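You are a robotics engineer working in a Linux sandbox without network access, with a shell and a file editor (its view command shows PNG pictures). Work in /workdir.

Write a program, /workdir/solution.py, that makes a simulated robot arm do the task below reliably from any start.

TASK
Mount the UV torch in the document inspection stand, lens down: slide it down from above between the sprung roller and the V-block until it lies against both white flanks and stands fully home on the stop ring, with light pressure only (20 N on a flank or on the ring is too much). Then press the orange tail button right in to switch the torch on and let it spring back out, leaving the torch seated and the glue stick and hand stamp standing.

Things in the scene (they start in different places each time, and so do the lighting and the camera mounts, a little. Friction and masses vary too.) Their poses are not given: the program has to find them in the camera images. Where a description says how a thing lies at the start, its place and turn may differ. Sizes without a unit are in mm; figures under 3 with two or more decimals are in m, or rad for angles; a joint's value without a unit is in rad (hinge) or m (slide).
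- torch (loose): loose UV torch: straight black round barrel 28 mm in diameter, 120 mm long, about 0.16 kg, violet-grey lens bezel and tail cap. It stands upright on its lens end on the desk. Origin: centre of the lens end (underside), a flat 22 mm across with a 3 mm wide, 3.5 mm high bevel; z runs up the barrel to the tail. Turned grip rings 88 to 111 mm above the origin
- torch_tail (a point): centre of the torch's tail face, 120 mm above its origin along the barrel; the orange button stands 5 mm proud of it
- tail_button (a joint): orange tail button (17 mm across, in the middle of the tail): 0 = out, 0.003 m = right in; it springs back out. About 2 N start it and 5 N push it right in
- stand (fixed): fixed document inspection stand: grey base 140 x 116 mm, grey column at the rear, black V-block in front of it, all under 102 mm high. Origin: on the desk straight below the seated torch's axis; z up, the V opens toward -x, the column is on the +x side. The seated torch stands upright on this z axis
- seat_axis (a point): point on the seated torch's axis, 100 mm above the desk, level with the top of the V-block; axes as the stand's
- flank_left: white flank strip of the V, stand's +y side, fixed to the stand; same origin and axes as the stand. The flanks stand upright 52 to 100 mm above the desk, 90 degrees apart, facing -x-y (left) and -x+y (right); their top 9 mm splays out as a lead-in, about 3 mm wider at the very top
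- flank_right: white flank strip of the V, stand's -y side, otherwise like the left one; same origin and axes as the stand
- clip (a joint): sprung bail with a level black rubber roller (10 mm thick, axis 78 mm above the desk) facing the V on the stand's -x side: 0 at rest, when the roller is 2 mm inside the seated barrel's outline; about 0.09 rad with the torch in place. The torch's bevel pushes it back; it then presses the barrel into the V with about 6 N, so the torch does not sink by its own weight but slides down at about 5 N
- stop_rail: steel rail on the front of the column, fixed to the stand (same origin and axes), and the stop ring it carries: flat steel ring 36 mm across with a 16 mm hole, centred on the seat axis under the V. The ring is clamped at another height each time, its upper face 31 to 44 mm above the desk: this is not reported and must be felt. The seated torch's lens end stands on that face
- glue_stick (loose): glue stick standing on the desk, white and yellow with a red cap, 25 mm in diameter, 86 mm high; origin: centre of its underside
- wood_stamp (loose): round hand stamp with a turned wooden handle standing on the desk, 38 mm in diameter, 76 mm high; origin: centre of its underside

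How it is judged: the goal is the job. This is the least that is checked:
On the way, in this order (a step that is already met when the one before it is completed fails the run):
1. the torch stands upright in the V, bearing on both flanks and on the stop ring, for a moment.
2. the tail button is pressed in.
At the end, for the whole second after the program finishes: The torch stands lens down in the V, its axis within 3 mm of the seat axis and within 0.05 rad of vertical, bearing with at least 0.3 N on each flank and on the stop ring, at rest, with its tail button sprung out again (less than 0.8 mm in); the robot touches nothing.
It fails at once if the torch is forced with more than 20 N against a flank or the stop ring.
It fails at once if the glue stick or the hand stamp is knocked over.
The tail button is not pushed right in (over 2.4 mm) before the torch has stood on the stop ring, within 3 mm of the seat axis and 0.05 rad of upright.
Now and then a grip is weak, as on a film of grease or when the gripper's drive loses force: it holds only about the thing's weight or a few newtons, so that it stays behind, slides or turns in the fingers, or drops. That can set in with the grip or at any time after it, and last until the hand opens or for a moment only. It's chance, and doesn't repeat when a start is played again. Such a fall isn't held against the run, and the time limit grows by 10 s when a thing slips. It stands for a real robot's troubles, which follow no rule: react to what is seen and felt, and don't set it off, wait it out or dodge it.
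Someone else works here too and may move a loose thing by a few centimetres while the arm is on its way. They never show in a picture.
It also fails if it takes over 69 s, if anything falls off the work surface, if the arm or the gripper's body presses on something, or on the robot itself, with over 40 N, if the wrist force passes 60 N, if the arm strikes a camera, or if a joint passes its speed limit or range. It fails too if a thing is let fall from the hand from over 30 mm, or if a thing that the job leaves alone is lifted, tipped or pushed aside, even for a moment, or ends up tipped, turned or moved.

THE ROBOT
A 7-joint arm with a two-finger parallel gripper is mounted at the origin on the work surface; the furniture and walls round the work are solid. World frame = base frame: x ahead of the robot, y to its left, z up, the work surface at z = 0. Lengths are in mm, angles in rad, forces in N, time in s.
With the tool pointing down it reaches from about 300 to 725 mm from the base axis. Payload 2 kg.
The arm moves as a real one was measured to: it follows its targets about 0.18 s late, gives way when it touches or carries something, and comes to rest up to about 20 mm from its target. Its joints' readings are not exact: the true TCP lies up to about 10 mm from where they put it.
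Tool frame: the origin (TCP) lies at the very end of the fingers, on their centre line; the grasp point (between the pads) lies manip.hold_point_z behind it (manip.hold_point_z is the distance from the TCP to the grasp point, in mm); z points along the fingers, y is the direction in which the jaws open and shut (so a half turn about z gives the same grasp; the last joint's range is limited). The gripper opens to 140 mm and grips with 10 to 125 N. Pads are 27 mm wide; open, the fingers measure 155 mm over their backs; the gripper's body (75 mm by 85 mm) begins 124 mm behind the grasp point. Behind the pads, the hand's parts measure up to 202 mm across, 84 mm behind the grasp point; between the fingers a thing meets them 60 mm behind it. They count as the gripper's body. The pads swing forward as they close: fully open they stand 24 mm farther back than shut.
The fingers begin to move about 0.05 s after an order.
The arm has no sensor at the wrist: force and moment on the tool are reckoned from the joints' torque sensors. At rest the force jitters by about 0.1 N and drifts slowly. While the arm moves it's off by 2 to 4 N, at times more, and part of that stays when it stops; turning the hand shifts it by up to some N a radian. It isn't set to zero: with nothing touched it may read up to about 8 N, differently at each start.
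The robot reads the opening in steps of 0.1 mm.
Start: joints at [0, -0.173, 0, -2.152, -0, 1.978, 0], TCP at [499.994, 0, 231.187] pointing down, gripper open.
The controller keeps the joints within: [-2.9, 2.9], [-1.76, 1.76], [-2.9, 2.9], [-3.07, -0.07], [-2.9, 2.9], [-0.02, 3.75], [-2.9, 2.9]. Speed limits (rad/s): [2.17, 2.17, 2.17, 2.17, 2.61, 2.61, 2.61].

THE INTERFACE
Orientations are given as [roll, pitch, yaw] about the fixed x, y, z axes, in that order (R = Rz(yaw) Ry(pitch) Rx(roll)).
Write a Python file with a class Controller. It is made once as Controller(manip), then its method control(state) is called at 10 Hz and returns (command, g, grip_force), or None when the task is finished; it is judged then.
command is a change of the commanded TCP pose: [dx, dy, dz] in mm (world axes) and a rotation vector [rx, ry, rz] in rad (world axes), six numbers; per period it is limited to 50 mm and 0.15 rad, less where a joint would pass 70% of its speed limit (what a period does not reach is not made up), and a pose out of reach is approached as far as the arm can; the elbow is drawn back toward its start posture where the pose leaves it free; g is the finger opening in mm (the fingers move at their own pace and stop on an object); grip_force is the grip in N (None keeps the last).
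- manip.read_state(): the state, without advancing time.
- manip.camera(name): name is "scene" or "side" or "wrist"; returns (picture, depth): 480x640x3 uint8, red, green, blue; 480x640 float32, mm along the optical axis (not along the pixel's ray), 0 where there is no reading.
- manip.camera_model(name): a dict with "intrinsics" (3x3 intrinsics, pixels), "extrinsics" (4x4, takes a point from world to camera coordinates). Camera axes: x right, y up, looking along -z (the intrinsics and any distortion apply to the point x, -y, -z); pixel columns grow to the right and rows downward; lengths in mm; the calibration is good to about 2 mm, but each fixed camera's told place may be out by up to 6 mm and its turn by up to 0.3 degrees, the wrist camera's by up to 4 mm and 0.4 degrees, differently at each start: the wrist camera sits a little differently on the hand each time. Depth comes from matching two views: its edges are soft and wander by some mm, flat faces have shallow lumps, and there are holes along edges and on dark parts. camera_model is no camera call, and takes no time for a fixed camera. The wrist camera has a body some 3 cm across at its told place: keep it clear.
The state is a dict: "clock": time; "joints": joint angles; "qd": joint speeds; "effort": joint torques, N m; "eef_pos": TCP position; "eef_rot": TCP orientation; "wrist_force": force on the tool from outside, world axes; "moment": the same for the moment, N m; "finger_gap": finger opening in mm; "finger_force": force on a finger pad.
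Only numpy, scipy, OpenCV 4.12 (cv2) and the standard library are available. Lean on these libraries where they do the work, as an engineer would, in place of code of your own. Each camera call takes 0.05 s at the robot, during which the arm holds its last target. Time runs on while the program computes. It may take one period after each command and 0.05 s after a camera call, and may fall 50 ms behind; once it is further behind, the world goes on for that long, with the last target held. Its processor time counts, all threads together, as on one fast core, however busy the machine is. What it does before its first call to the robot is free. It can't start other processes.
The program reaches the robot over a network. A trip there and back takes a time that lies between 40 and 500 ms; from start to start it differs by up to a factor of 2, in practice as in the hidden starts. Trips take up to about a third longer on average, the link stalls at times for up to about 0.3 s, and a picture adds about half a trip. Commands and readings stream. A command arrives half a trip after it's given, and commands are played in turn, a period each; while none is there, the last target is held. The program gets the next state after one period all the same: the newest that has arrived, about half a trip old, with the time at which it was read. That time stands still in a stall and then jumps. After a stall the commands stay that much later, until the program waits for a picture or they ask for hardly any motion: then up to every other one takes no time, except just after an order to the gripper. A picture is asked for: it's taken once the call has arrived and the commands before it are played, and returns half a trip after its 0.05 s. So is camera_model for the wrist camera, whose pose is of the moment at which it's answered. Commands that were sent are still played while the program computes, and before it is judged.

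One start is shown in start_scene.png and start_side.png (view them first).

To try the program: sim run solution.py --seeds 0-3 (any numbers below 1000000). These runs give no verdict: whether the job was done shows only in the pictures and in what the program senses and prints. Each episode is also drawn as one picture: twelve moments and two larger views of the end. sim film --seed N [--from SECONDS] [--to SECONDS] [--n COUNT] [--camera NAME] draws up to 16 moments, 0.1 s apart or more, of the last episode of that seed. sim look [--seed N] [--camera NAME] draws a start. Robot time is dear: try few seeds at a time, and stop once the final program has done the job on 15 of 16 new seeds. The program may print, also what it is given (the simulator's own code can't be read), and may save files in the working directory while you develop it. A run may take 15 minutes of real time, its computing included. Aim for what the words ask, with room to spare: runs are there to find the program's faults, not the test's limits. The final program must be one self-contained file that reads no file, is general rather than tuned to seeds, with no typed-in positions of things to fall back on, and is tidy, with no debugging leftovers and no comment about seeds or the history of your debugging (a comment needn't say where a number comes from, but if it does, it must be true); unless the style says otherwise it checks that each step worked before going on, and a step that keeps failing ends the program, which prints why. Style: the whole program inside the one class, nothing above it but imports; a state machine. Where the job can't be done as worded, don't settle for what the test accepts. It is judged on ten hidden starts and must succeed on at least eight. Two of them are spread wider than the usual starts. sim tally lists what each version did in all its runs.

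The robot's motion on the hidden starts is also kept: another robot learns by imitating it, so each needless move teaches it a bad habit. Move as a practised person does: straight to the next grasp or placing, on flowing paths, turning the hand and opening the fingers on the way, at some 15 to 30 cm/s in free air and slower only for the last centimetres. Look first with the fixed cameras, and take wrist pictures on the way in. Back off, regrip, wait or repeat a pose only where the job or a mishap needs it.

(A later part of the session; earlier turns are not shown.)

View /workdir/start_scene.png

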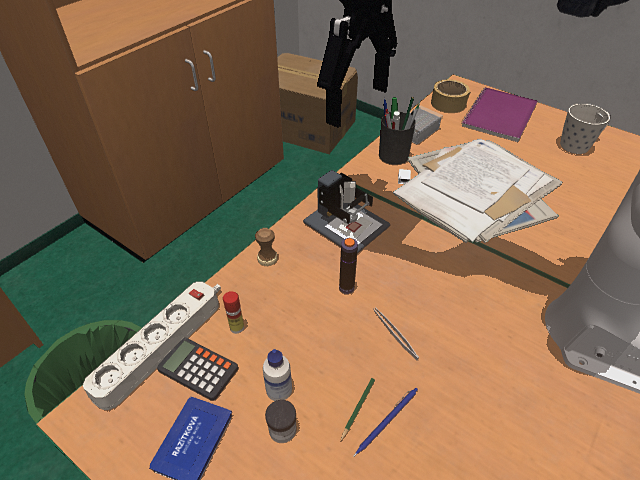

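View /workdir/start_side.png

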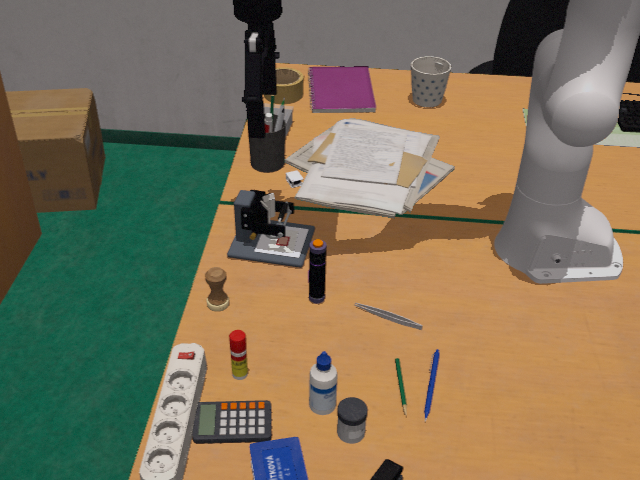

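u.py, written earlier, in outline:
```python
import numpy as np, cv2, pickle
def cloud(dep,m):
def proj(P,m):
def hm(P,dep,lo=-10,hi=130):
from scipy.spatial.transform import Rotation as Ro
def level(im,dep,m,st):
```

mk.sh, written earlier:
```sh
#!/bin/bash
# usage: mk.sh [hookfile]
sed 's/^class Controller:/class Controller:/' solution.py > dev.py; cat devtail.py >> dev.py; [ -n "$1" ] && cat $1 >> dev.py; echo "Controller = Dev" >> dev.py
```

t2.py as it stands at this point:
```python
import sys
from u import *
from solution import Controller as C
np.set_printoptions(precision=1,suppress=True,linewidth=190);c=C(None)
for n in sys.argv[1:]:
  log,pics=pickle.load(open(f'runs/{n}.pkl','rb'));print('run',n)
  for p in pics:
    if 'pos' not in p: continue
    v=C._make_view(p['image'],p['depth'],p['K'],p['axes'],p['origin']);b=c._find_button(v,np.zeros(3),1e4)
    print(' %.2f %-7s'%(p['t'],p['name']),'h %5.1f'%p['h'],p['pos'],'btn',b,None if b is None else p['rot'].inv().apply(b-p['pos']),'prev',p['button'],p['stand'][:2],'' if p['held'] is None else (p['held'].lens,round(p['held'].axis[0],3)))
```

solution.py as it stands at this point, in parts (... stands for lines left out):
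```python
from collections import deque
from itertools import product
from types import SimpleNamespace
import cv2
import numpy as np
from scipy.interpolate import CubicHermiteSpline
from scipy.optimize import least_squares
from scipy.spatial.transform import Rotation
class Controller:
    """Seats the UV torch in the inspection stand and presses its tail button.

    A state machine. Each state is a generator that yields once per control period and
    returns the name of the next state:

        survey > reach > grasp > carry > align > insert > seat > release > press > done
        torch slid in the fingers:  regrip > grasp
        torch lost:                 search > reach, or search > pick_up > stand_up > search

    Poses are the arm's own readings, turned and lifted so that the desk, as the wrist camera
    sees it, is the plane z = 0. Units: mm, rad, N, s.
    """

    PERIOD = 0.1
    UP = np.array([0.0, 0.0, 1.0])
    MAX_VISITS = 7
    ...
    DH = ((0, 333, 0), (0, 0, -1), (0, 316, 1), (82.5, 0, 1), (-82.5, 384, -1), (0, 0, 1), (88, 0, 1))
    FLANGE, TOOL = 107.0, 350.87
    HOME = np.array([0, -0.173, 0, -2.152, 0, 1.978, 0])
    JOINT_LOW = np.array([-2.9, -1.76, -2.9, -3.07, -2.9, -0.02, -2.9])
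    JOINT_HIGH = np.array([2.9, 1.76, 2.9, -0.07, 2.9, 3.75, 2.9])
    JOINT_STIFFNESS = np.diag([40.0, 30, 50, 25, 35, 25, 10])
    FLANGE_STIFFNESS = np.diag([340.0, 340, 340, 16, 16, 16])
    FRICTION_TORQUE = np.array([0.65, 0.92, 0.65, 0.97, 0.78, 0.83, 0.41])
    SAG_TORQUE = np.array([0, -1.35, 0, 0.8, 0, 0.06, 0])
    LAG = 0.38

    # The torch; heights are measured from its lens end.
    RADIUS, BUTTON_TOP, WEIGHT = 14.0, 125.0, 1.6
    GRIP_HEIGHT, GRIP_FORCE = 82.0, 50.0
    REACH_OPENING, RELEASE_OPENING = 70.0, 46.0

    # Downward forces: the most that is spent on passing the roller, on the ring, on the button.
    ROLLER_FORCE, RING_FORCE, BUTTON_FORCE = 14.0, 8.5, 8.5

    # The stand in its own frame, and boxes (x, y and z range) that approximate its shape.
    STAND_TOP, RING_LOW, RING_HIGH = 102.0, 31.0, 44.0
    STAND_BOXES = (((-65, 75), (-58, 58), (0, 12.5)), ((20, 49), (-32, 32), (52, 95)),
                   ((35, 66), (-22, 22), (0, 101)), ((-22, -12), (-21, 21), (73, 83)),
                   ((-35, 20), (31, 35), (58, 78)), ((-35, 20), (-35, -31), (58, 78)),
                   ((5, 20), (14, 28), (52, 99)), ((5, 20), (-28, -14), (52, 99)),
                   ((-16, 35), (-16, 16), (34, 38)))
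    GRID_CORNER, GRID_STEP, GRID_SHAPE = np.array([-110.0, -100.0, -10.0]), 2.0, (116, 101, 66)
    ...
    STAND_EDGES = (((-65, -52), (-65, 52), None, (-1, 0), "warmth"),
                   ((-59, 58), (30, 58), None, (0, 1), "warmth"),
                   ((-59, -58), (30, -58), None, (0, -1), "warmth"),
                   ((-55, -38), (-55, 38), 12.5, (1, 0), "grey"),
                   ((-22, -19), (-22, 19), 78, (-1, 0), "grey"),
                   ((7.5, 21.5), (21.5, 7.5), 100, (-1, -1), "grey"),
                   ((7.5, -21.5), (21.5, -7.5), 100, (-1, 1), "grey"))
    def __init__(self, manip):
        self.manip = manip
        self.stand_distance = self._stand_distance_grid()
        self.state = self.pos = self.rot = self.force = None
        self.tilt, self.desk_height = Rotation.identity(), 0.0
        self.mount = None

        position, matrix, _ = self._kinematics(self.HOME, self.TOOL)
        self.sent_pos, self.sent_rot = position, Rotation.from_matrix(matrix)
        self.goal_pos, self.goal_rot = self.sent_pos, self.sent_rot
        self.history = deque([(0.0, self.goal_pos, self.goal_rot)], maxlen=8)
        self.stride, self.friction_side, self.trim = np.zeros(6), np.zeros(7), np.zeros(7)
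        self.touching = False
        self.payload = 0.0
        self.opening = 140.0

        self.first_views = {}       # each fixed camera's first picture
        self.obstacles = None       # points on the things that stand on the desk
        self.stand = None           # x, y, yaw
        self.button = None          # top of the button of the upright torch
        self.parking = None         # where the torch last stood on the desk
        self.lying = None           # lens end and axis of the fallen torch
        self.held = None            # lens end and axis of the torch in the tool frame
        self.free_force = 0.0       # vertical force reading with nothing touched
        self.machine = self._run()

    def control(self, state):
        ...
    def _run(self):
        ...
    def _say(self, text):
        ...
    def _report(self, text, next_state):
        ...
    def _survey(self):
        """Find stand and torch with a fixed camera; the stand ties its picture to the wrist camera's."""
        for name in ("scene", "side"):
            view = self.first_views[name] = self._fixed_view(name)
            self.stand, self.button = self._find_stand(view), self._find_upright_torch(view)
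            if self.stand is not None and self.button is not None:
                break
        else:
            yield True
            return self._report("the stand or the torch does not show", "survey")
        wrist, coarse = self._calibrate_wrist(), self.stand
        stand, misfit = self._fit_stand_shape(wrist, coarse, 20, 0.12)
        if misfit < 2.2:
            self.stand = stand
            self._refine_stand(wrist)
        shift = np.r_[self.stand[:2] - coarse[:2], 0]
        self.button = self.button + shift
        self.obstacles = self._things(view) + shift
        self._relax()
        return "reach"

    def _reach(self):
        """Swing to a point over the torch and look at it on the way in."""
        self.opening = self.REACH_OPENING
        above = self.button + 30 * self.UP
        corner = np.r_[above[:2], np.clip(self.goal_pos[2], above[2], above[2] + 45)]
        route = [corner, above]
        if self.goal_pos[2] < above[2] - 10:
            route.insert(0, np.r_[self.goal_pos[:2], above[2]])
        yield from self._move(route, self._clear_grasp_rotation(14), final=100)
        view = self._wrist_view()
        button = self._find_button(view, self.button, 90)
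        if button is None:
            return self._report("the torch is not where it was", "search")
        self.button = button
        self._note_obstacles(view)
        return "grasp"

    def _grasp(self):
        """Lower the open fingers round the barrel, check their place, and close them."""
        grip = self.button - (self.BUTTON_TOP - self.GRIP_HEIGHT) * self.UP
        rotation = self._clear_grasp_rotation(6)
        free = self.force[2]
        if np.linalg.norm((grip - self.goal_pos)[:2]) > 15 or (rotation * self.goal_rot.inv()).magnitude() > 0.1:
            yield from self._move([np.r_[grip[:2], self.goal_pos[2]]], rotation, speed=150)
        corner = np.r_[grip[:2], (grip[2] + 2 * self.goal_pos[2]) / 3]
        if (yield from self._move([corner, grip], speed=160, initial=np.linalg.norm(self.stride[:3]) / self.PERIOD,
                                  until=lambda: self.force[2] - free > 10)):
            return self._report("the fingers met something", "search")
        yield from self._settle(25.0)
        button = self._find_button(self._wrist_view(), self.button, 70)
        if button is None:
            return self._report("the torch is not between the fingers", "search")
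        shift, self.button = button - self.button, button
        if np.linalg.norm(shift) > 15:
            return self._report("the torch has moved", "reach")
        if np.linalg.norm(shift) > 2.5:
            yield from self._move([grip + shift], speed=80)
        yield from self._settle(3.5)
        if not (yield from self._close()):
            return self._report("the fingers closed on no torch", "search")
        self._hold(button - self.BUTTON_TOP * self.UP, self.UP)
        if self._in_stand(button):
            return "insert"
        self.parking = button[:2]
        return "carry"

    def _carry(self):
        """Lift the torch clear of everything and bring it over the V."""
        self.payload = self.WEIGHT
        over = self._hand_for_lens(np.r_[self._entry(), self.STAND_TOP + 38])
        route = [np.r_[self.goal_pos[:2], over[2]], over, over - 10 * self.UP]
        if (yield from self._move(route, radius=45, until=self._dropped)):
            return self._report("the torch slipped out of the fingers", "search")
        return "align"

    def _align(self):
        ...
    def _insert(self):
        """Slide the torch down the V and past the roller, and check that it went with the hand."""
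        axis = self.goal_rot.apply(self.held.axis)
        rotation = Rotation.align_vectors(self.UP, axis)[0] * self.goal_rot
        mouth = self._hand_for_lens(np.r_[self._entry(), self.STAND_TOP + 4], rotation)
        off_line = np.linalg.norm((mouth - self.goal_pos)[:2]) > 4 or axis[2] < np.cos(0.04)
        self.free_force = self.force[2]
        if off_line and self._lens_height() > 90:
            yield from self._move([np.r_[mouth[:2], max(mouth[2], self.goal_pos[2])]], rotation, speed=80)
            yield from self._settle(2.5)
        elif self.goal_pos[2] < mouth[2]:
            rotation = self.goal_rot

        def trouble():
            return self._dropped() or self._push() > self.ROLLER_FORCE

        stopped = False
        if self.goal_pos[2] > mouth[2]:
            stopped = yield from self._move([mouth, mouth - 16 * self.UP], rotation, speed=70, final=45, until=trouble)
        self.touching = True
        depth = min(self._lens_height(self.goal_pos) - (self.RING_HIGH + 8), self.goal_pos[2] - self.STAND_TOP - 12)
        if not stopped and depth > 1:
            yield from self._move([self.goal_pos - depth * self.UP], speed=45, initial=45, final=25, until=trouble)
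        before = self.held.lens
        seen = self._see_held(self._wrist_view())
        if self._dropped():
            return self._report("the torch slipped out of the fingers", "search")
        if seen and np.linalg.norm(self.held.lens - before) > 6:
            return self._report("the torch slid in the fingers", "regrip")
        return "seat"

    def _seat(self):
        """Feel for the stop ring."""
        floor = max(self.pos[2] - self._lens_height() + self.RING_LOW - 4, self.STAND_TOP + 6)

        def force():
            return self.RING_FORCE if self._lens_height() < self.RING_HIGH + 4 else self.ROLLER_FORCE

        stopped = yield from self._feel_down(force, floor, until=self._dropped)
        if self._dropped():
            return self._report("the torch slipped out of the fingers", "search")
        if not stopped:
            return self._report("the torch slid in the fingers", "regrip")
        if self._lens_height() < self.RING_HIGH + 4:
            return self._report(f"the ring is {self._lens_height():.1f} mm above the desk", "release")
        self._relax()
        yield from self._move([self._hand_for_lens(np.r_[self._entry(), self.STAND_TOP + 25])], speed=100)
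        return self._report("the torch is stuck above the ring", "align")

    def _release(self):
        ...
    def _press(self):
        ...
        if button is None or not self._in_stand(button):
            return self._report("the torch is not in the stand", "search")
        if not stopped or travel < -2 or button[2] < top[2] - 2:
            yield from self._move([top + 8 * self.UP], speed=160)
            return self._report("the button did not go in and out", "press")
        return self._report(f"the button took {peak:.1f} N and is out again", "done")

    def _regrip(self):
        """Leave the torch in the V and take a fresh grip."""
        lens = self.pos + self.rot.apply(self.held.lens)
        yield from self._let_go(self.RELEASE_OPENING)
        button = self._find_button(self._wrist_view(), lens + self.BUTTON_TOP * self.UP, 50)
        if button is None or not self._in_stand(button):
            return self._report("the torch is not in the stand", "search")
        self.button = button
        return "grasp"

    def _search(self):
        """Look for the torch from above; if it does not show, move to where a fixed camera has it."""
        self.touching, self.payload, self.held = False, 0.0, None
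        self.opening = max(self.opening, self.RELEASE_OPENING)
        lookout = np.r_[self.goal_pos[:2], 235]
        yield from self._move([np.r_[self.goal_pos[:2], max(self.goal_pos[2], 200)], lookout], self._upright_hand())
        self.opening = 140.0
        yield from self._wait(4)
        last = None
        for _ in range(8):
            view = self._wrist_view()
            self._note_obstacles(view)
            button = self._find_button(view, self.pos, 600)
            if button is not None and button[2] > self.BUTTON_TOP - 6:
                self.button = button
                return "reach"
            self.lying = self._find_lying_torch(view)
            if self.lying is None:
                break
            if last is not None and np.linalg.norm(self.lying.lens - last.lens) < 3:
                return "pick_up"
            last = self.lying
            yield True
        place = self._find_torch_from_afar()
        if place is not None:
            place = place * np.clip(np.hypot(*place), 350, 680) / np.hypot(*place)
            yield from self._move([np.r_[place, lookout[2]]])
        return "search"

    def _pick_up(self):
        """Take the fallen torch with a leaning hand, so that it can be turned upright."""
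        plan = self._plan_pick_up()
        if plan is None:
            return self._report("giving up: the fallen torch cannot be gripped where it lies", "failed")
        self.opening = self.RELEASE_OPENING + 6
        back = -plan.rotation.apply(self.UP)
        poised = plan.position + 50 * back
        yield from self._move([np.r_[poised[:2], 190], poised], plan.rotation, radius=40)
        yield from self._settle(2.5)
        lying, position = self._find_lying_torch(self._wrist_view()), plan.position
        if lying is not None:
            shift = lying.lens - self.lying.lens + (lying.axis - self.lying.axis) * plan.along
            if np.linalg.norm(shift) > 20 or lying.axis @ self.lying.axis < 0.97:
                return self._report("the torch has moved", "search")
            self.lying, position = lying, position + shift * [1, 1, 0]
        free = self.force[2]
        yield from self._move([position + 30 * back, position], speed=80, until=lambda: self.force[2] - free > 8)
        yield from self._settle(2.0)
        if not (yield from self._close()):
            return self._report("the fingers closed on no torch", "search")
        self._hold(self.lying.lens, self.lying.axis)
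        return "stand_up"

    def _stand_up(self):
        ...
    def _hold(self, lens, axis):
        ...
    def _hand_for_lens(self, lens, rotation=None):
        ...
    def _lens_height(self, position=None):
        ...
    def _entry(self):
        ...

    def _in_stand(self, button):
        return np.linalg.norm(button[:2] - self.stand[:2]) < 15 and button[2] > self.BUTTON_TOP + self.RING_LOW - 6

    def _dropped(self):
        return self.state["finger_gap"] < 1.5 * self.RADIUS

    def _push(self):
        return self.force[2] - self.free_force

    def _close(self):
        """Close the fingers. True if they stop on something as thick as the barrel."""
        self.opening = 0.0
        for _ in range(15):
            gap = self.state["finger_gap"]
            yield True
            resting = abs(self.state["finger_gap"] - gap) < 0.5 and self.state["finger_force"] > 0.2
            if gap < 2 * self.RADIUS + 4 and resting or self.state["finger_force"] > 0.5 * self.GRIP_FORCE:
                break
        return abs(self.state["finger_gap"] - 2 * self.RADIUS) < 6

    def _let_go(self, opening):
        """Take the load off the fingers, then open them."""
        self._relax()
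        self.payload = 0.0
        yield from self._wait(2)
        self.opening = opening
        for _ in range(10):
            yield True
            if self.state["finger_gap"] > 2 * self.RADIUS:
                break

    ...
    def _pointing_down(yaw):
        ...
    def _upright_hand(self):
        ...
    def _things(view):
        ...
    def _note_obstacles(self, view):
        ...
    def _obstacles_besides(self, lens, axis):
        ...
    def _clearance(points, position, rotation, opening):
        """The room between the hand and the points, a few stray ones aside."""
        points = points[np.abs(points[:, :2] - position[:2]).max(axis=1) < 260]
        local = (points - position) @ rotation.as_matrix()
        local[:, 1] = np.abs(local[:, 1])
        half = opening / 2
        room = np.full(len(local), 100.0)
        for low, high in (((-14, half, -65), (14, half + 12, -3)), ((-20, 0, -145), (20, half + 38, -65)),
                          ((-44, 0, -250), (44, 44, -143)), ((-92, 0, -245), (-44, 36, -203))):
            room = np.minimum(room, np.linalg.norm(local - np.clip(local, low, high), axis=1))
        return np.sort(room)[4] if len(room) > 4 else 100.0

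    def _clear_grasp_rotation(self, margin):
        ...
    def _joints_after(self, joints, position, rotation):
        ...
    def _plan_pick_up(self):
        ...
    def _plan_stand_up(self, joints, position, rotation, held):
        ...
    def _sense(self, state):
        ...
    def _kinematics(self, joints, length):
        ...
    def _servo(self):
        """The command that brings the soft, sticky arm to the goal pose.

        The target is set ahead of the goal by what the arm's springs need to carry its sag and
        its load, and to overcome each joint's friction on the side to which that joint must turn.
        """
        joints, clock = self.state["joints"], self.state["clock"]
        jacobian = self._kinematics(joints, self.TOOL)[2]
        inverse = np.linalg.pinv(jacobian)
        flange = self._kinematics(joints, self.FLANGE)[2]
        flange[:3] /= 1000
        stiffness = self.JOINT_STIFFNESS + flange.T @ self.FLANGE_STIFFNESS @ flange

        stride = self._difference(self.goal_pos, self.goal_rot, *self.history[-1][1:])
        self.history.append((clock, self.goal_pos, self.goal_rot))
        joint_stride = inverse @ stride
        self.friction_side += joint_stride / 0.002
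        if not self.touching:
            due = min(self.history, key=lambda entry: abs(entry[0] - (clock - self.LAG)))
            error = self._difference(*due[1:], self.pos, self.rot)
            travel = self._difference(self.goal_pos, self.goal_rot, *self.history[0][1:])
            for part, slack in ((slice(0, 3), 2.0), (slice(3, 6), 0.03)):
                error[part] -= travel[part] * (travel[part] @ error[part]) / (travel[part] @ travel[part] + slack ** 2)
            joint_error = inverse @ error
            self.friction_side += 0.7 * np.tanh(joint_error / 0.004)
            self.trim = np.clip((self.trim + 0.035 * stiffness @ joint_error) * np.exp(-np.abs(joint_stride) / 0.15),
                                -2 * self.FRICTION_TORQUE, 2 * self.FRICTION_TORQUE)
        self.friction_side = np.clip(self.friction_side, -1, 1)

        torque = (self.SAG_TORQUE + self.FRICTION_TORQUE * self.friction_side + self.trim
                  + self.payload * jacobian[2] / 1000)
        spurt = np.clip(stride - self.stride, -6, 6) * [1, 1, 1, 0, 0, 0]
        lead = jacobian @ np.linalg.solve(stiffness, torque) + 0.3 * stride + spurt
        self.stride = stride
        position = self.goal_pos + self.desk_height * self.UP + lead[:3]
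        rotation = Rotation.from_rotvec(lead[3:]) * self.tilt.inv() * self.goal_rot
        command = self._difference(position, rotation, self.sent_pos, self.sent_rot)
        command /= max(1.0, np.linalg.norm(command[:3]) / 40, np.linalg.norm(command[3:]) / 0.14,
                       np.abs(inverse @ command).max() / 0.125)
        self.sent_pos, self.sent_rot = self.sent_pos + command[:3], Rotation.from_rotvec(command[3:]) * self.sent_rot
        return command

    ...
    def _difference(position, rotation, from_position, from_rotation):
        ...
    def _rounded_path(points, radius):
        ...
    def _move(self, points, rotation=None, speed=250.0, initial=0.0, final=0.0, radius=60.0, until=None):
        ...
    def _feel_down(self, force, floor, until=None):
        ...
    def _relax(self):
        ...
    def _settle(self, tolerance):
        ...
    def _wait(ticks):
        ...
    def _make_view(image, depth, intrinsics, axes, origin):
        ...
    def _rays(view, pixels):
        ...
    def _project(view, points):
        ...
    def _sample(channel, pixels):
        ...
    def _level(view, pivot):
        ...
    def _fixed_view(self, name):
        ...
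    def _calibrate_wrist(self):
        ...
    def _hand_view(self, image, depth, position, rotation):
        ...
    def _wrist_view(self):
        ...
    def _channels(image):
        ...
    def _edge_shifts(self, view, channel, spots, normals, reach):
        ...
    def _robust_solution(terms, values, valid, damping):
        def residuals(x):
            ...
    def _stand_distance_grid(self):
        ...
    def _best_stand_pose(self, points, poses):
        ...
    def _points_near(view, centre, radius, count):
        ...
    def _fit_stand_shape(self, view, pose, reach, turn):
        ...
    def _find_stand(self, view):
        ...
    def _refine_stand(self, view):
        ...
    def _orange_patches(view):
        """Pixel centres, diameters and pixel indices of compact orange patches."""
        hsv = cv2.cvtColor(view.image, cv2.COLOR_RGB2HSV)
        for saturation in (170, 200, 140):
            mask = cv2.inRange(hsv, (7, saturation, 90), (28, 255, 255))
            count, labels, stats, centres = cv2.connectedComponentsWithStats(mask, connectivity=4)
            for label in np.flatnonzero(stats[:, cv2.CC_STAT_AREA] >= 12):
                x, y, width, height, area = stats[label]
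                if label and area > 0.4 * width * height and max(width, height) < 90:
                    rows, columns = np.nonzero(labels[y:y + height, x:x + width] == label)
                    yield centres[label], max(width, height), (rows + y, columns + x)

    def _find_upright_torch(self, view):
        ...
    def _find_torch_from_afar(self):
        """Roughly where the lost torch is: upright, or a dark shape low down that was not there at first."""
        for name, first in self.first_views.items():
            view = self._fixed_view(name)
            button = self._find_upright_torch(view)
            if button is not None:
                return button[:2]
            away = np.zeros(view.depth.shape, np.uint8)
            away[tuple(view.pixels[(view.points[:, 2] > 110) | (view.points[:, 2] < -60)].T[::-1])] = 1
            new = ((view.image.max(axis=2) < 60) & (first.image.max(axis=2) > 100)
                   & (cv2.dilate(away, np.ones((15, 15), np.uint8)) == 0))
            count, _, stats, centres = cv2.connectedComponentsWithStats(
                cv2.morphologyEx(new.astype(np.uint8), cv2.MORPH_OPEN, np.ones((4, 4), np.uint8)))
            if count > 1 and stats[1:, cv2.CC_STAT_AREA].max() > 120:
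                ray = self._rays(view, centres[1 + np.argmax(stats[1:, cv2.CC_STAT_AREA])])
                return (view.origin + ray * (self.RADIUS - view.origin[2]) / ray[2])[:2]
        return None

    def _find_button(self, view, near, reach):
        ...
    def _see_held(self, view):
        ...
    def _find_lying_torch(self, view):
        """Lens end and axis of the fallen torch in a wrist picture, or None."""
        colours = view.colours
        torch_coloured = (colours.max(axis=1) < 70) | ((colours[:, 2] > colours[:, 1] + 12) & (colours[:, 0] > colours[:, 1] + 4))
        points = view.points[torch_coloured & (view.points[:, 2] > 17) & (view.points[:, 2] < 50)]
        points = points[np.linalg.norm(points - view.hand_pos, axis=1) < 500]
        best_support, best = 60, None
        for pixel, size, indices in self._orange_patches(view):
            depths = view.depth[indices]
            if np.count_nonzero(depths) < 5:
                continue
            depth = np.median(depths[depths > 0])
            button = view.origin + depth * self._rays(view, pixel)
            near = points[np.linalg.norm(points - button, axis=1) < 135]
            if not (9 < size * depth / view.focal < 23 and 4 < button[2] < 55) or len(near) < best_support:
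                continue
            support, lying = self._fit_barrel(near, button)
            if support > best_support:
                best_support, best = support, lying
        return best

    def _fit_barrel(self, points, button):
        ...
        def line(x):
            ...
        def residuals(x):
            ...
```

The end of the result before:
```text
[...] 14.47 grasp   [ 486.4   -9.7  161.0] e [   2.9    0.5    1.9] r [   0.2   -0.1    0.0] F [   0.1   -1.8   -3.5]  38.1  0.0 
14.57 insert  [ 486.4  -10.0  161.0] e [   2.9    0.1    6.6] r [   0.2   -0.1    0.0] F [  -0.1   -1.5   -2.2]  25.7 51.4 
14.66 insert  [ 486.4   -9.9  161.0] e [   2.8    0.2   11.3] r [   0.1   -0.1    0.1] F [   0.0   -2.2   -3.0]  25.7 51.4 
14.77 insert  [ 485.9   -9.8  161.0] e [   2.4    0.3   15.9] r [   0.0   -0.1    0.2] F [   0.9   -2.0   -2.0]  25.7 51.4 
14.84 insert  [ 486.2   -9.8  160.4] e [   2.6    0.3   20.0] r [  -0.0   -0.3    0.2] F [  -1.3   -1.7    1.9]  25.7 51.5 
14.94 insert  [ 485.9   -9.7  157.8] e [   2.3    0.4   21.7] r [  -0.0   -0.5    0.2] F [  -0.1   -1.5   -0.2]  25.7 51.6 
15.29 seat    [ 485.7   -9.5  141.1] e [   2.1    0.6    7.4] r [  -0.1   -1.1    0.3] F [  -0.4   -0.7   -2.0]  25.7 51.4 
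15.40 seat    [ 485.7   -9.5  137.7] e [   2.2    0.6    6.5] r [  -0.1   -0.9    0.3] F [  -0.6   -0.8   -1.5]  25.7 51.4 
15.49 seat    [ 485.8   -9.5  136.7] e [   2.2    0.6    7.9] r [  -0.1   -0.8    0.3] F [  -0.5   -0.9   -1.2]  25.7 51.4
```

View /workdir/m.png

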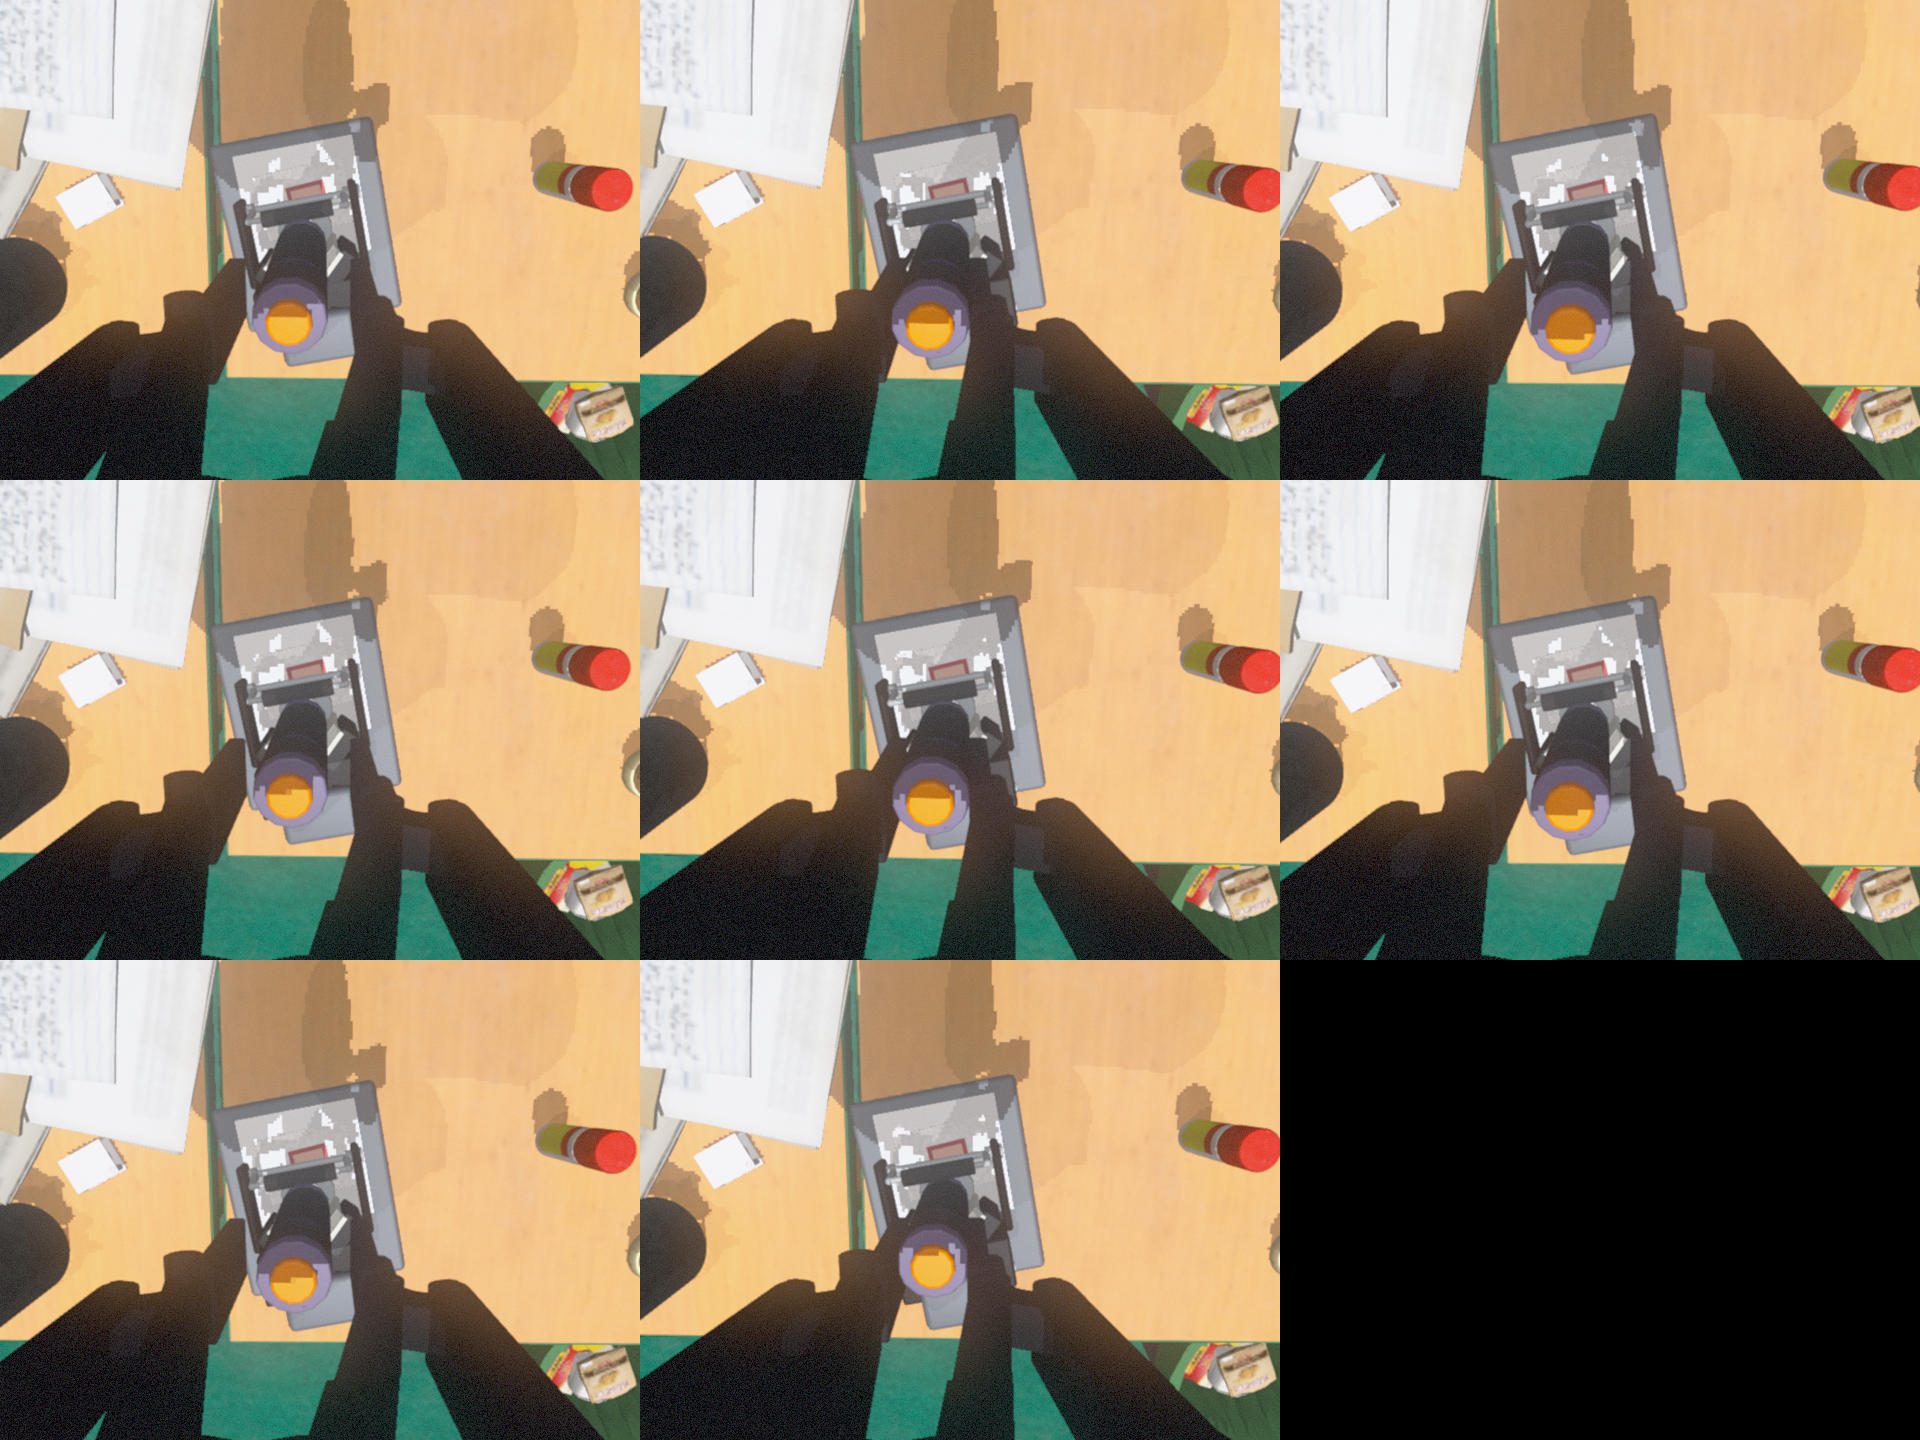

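```bash
cd /workdir; python3 - <<'E'
s=open('solution.py').read()
def rep(a,b,n=1):
    global s
    assert s.count(a)==n,(a,s.count(a)); s=s.replace(a,b)
rep("REACH_OPENING, RELEASE_OPENING = 70.0, 46.0","REACH_OPENING, RELEASE_OPENING = 84.0, 46.0")
rep("above = self.button + 30 * self.UP","above = self.button + 18 * self.UP")
rep("above[2], above[2] + 45)]","above[2], above[2] + 55)]")
rep("""        half = opening / 2
""","""        half, tip = opening / 2, -24 * (opening / 140) ** 2
""")
rep("(14, half + 12, -3))","(14, half + 12, tip))")
rep("""        self._hold(button - self.BUTTON_TOP * self.UP, self.UP)
""","""        self._hold(button - self.BUTTON_TOP * self.UP, self.UP)
        if self._weak():
            return self._report("the grip is weak", "regrip")
""")
rep("""        route = [np.r_[self.goal_pos[:2], over[2]], over, over - 10 * self.UP]
        if (yield from self._move(route, radius=45, until=self._dropped)):
            return self._report("the torch slipped out of the fingers", "search")
        return "align"
""","""        start = self.goal_pos

        def trouble():
            return self._dropped() or (self._weak() and np.linalg.norm((self.goal_pos - start)[:2]) < 30)

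        if not (yield from self._move([np.r_[start[:2], over[2]], over, over - 10 * self.UP], radius=45, until=trouble)):
            return "align"
        if not self._dropped():
            free = self.force[2]
            yield from self._move([np.r_[start[:2], self.goal_pos[2]], start], speed=150, radius=20,
                                  until=lambda: self._dropped() or self.force[2] - free > 10)
            yield from self._settle(4.0)
        if self._dropped():
            return self._report("the torch slipped out of the fingers", "search")
        return self._report("the grip went weak: the torch is back on the desk", "regrip")
""")
rep('"""Lift the torch clear of everything and bring it over the V."""','"""Lift the torch clear of everything and bring it over the V; put it back if the grip fades early."""')
rep("""            return self._dropped() or self._push() > self.ROLLER_FORCE
""","""            return self._dropped() or self._push() > self.ROLLER_FORCE or (self._weak() and self._lens_height() < 78)
""")
rep("""        if seen and np.linalg.norm(self.held.lens - before) > 6:
""","""        if self._weak() or (seen and np.linalg.norm(self.held.lens - before) > 6):
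""")
rep("self._feel_down(force, floor, until=self._dropped)","self._feel_down(force, floor, until=self._weak)")
a=s.index('    def _regrip');b=s.index('    def _search')
s=s[:a]+'''    def _regrip(self):
        """Leave the torch where it stands, on the desk or in the V, and take a fresh grip."""
        lens = self.pos + self.rot.apply(self.held.lens)
        yield from self._let_go(self.RELEASE_OPENING)
        button = self._find_button(self._wrist_view(), lens + self.BUTTON_TOP * self.UP, 60)
        if button is None or np.linalg.norm((button - lens)[:2]) > 15:
            return self._report("the torch is not between the fingers", "search")
        self.button = button
        return "grasp"

'''+s[b:]
rep("""    def _push(self):""","""    def _weak(self):
        return self.state["finger_force"] < 0.6 * self.GRIP_FORCE

    def _push(self):""")
rep("""            resting = abs(self.state["finger_gap"] - gap) < 0.5 and self.state["finger_force"] > 0.2
            if gap < 2 * self.RADIUS + 4 and resting or self.state["finger_force"] > 0.5 * self.GRIP_FORCE:
                break
""","""            resting = self.state["clock"] > clock and abs(self.state["finger_gap"] - gap) < 0.3
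            if not self._weak() or (resting and gap < 2 * self.RADIUS + 4):
                break
""")
rep("""            gap = self.state["finger_gap"]
""","""            clock, gap = self.state["clock"], self.state["finger_gap"]
""")
rep("""            if self.state["finger_gap"] > 2 * self.RADIUS:
""","""            if self.state["finger_gap"] > 2 * self.RADIUS + 1.5:
""")
rep("""        self._hold(self.lying.lens, self.lying.axis)
""","""        if self._weak():
            yield from self._let_go(self.RELEASE_OPENING)
            yield from self._close()
        self._hold(self.lying.lens, self.lying.axis)
""")
rep("""        spurt = np.clip(stride - self.stride, -6, 6) * [1, 1, 1, 0, 0, 0]
        lead = jacobian @ np.linalg.solve(stiffness, torque) + 0.3 * stride + spurt
""","""        give = jacobian @ np.linalg.inv(stiffness)
        spurt = np.clip(stride - self.stride, -6, 6) * [1, 1, 1, 0, 0, 0]
        lead = give @ torque + 0.3 * stride + spurt
        self.pressing += 0.5 * ((max(self._push(), 0) if self.touching else 0) - self.pressing)
        lead -= self.pressing * give @ jacobian[2] / 1000 * [1, 1, 0, 1, 1, 1]
""")
rep("""        its load, and to overcome each joint's friction on the side to which that joint must turn.
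""","""        its load, to overcome each joint's friction on the side to which that joint must turn,
        and to keep a downward push from going sideways.
""")
rep("        self.payload = 0.0\n        self.opening = 140.0\n","        self.payload = self.pressing = 0.0\n        self.opening = 140.0\n")
rep("for saturation in (170, 200, 140):","for saturation in (105, 140, 170, 200):")
rep("(7, saturation, 90), (28, 255, 255)","(7, saturation, 80), (30, 255, 255)")
rep("(colours.max(axis=1) < 70) | ((colours[:, 2] > colours[:, 1] + 12) & (colours[:, 0] > colours[:, 1] + 4))","(colours.max(axis=1) < 100) | (colours[:, ::2].min(axis=1) > colours[:, 1] + 4)")
rep("""        for name, first in self.first_views.items():
            view = self._fixed_view(name)
""","""        for name in ("scene", "side"):
            view, first = self._fixed_view(name), self.first_views.get(name)
""")
rep("""                return button[:2]
""","""                return button[:2]
            if first is None:
                continue
""")
rep("        torch slid in the fingers:  regrip > grasp\n        torch lost:                 search","        grip weak or sliding:  regrip > grasp\n        torch lost:            search")
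open('solution.py','w').write(s)
E
cat > stat.py.txt <<'E'
E
rm stat.py.txt; cat > sm.py <<'E'
import sys
from u import *
np.set_printoptions(precision=1,suppress=True,linewidth=190,formatter={'float':lambda x:'%5.1f'%x})
for n in range(int(sys.argv[1]),int(sys.argv[2])+1):
    log,pics=pickle.load(open(f'runs/{n}.pkl','rb'))
    ins=[l for l in log if l['name'][:6] in('insert','seat') and l['held'] is not None]
    if not ins: print(n,'no insert');continue
    E=[]
    for l in ins:
        p=l['pos']+l['rot'].apply(l['held'].lens)
        if 84<p[2]<104: E.append(Ro.from_euler('z',-l['stand'][2]).apply(p-np.r_[l['stand'][:2],0])[:2])
    E=np.array(E)
    f0=ins[0]['st']['wrist_force'];pr=[l for l in log if l['name']=='press']
    k=max(pr,key=lambda l:l['st']['wrist_force'][2]) if pr else ins[0]
    rel=[l for l in log if l['name']=='release']; r=rel[0] if rel else ins[-1]
    car=[l['st']['finger_force'] for l in log if l['name'] in('carry','align','insert','seat')]
    print(n,'T %.1f'%log[-1]['st']['clock'],'stand',ins[0]['stand']*[1,1,10],'entry',E[0],E[-1],'roller %.1f'%max(l['st']['wrist_force'][2]-f0[2] for l in ins if l['name']=='insert'),'seatF',r['st']['wrist_force']-f0,'tilt',(r['rot'].apply(r['held'].axis))[:2]*100,'pressF',k['st']['wrist_force']-(pr[0]['st']['wrist_force'] if pr else 0),'minff %.0f'%min(car),'yaw %.1f'%r['rot'].as_euler('xyz')[2])
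E
./mk.sh; sim run dev.py --seeds 10-17 | grep -v -E "s  (survey|reach|grasp|carry|align|insert|seat|release|press)$|printed|drawn"; python3 sm.py 13 20
```

```text
seed 10: ran (15.31 s, 0.07 s of it while the program computed)
  peaks (forces smoothed over 0.04 s; joint_speed as a share of its limit): {'wrist_N': 9.72, 'joint_speed': 0.22}
     10.3 s  the ring is 36.2 mm above the desk
     13.9 s  the button took 10.2 N and is out again
     13.9 s  done
    saved 14
seed 11: ran (14.07 s, 0.09 s of it while the program computed)
  peaks (forces smoothed over 0.04 s; joint_speed as a share of its limit): {'wrist_N': 9.61, 'joint_speed': 0.22}
      9.3 s  the ring is 31.5 mm above the desk
     12.7 s  the button took 9.6 N and is out again
     12.7 s  done
    saved 16
seed 12: ran (14.84 s, 0.07 s of it while the program computed)
  peaks (forces smoothed over 0.04 s; joint_speed as a share of its limit): {'wrist_N': 8.14, 'joint_speed': 0.36}
      9.8 s  the ring is 35.3 mm above the desk
     13.5 s  the button took 9.4 N and is out again
     13.5 s  done
    saved 15
seed 13: ran (14.21 s, 0.08 s of it while the program computed)
  peaks (forces smoothed over 0.04 s; joint_speed as a share of its limit): {'wrist_N': 10.45, 'joint_speed': 0.41}; upsets: ['torch was moved 32 mm at 0.9 s']
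      9.3 s  the ring is 30.2 mm above the desk
     12.9 s  the button took 10.3 N and is out again
     12.9 s  done
    saved 13
seed 14: ran (13.57 s, 0.07 s of it while the program computed)
  peaks (forces smoothed over 0.04 s; joint_speed as a share of its limit): {'wrist_N': 9.38, 'joint_speed': 0.23}
      8.5 s  the ring is 37.9 mm above the desk
     12.2 s  the button took 9.8 N and is out again
     12.2 s  done
    saved 17
seed 15: ran (14.14 s, 0.08 s of it while the program computed)
  peaks (forces smoothed over 0.04 s; joint_speed as a share of its limit): {'wrist_N': 13.72, 'joint_speed': 0.23}
      9.0 s  the ring is 39.1 mm above the desk
     12.8 s  the button took 10.5 N and is out again
     12.8 s  done
    saved 20
seed 16: ran (15.62 s, 0.07 s of it while the program computed)
  peaks (forces smoothed over 0.04 s; joint_speed as a share of its limit): {'wrist_N': 10.1, 'joint_speed': 0.24}; upsets: ['torch was moved 20 mm at 1.5 s']
     10.1 s  the ring is 36.9 mm above the desk
     14.3 s  the button took 10.2 N and is out again
     14.3 s  done
    saved 18
seed 17: ran (15.17 s, 0.13 s of it while the program computed)
  peaks (forces smoothed over 0.04 s; joint_speed as a share of its limit): {'wrist_N': 12.5, 'joint_speed': 0.22}
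     10.1 s  the ring is 33.2 mm above the desk
     13.8 s  the button took 9.3 N and is out again
     13.8 s  done
    saved 19
8 run
13 T 12.9 stand [455.7  34.8   0.2] entry [  0.1   1.0] [  0.1   0.7] roller 7.2 seatF [ -0.2   2.4   9.2] tilt [ -0.7  -0.0] pressF [ -2.3   0.4  10.0] minff 49 yaw 0.9
14 T 13.9 stand [447.4  24.4  -4.4] entry [  1.2   0.6] [  0.4   0.4] roller 8.4 seatF [ -4.2   3.4  11.4] tilt [ -0.7   1.1] pressF [ -1.3   0.7   9.3] minff 49 yaw 0.0
15 T 13.5 stand [466.4 101.9  -5.0] entry [ -1.4   2.4] [ -0.0   0.4] roller 6.6 seatF [ -2.5   1.8   9.9] tilt [ -0.8   0.7] pressF [  0.8   2.1   8.5] minff 49 yaw 0.3
16 T 12.7 stand [454.3  30.8  -2.8] entry [  1.8   0.7] [  0.8  -0.3] roller 7.0 seatF [ -4.0   2.4  10.5] tilt [  0.5   0.5] pressF [ -0.5  -1.4   8.4] minff 49 yaw 0.0
17 T 12.2 stand [479.6  -3.5   2.4] entry [  1.4   1.4] [  0.7  -0.4] roller 6.4 seatF [ -2.4   0.9   9.7] tilt [ -0.1   0.7] pressF [ -0.6   0.8   8.9] minff 49 yaw 0.0
18 T 14.3 stand [494.5   3.7   1.0] entry [  2.0   2.3] [ -0.5   0.3] roller 7.4 seatF [ -3.2   0.2  11.0] tilt [  0.2   0.1] pressF [  0.9   1.1  10.1] minff 49 yaw -0.0
19 T 13.8 stand [480.7 -25.0  -1.1] entry [  1.2   0.8] [ -1.0   0.2] roller 10.0 seatF [ -2.1   0.4   9.9] tilt [  1.2  -0.4] pressF [ -1.1   0.7   8.9] minff 49 yaw -0.0
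20 T 12.8 stand [465.7  20.3  -0.5] entry [  1.6  -0.9] [ -0.9  -1.9] roller 10.2 seatF [  0.2   2.4  10.7] tilt [ -0.0   0.3] pressF [ -1.0  -0.1  10.5] minff 49 yaw -0.0
```

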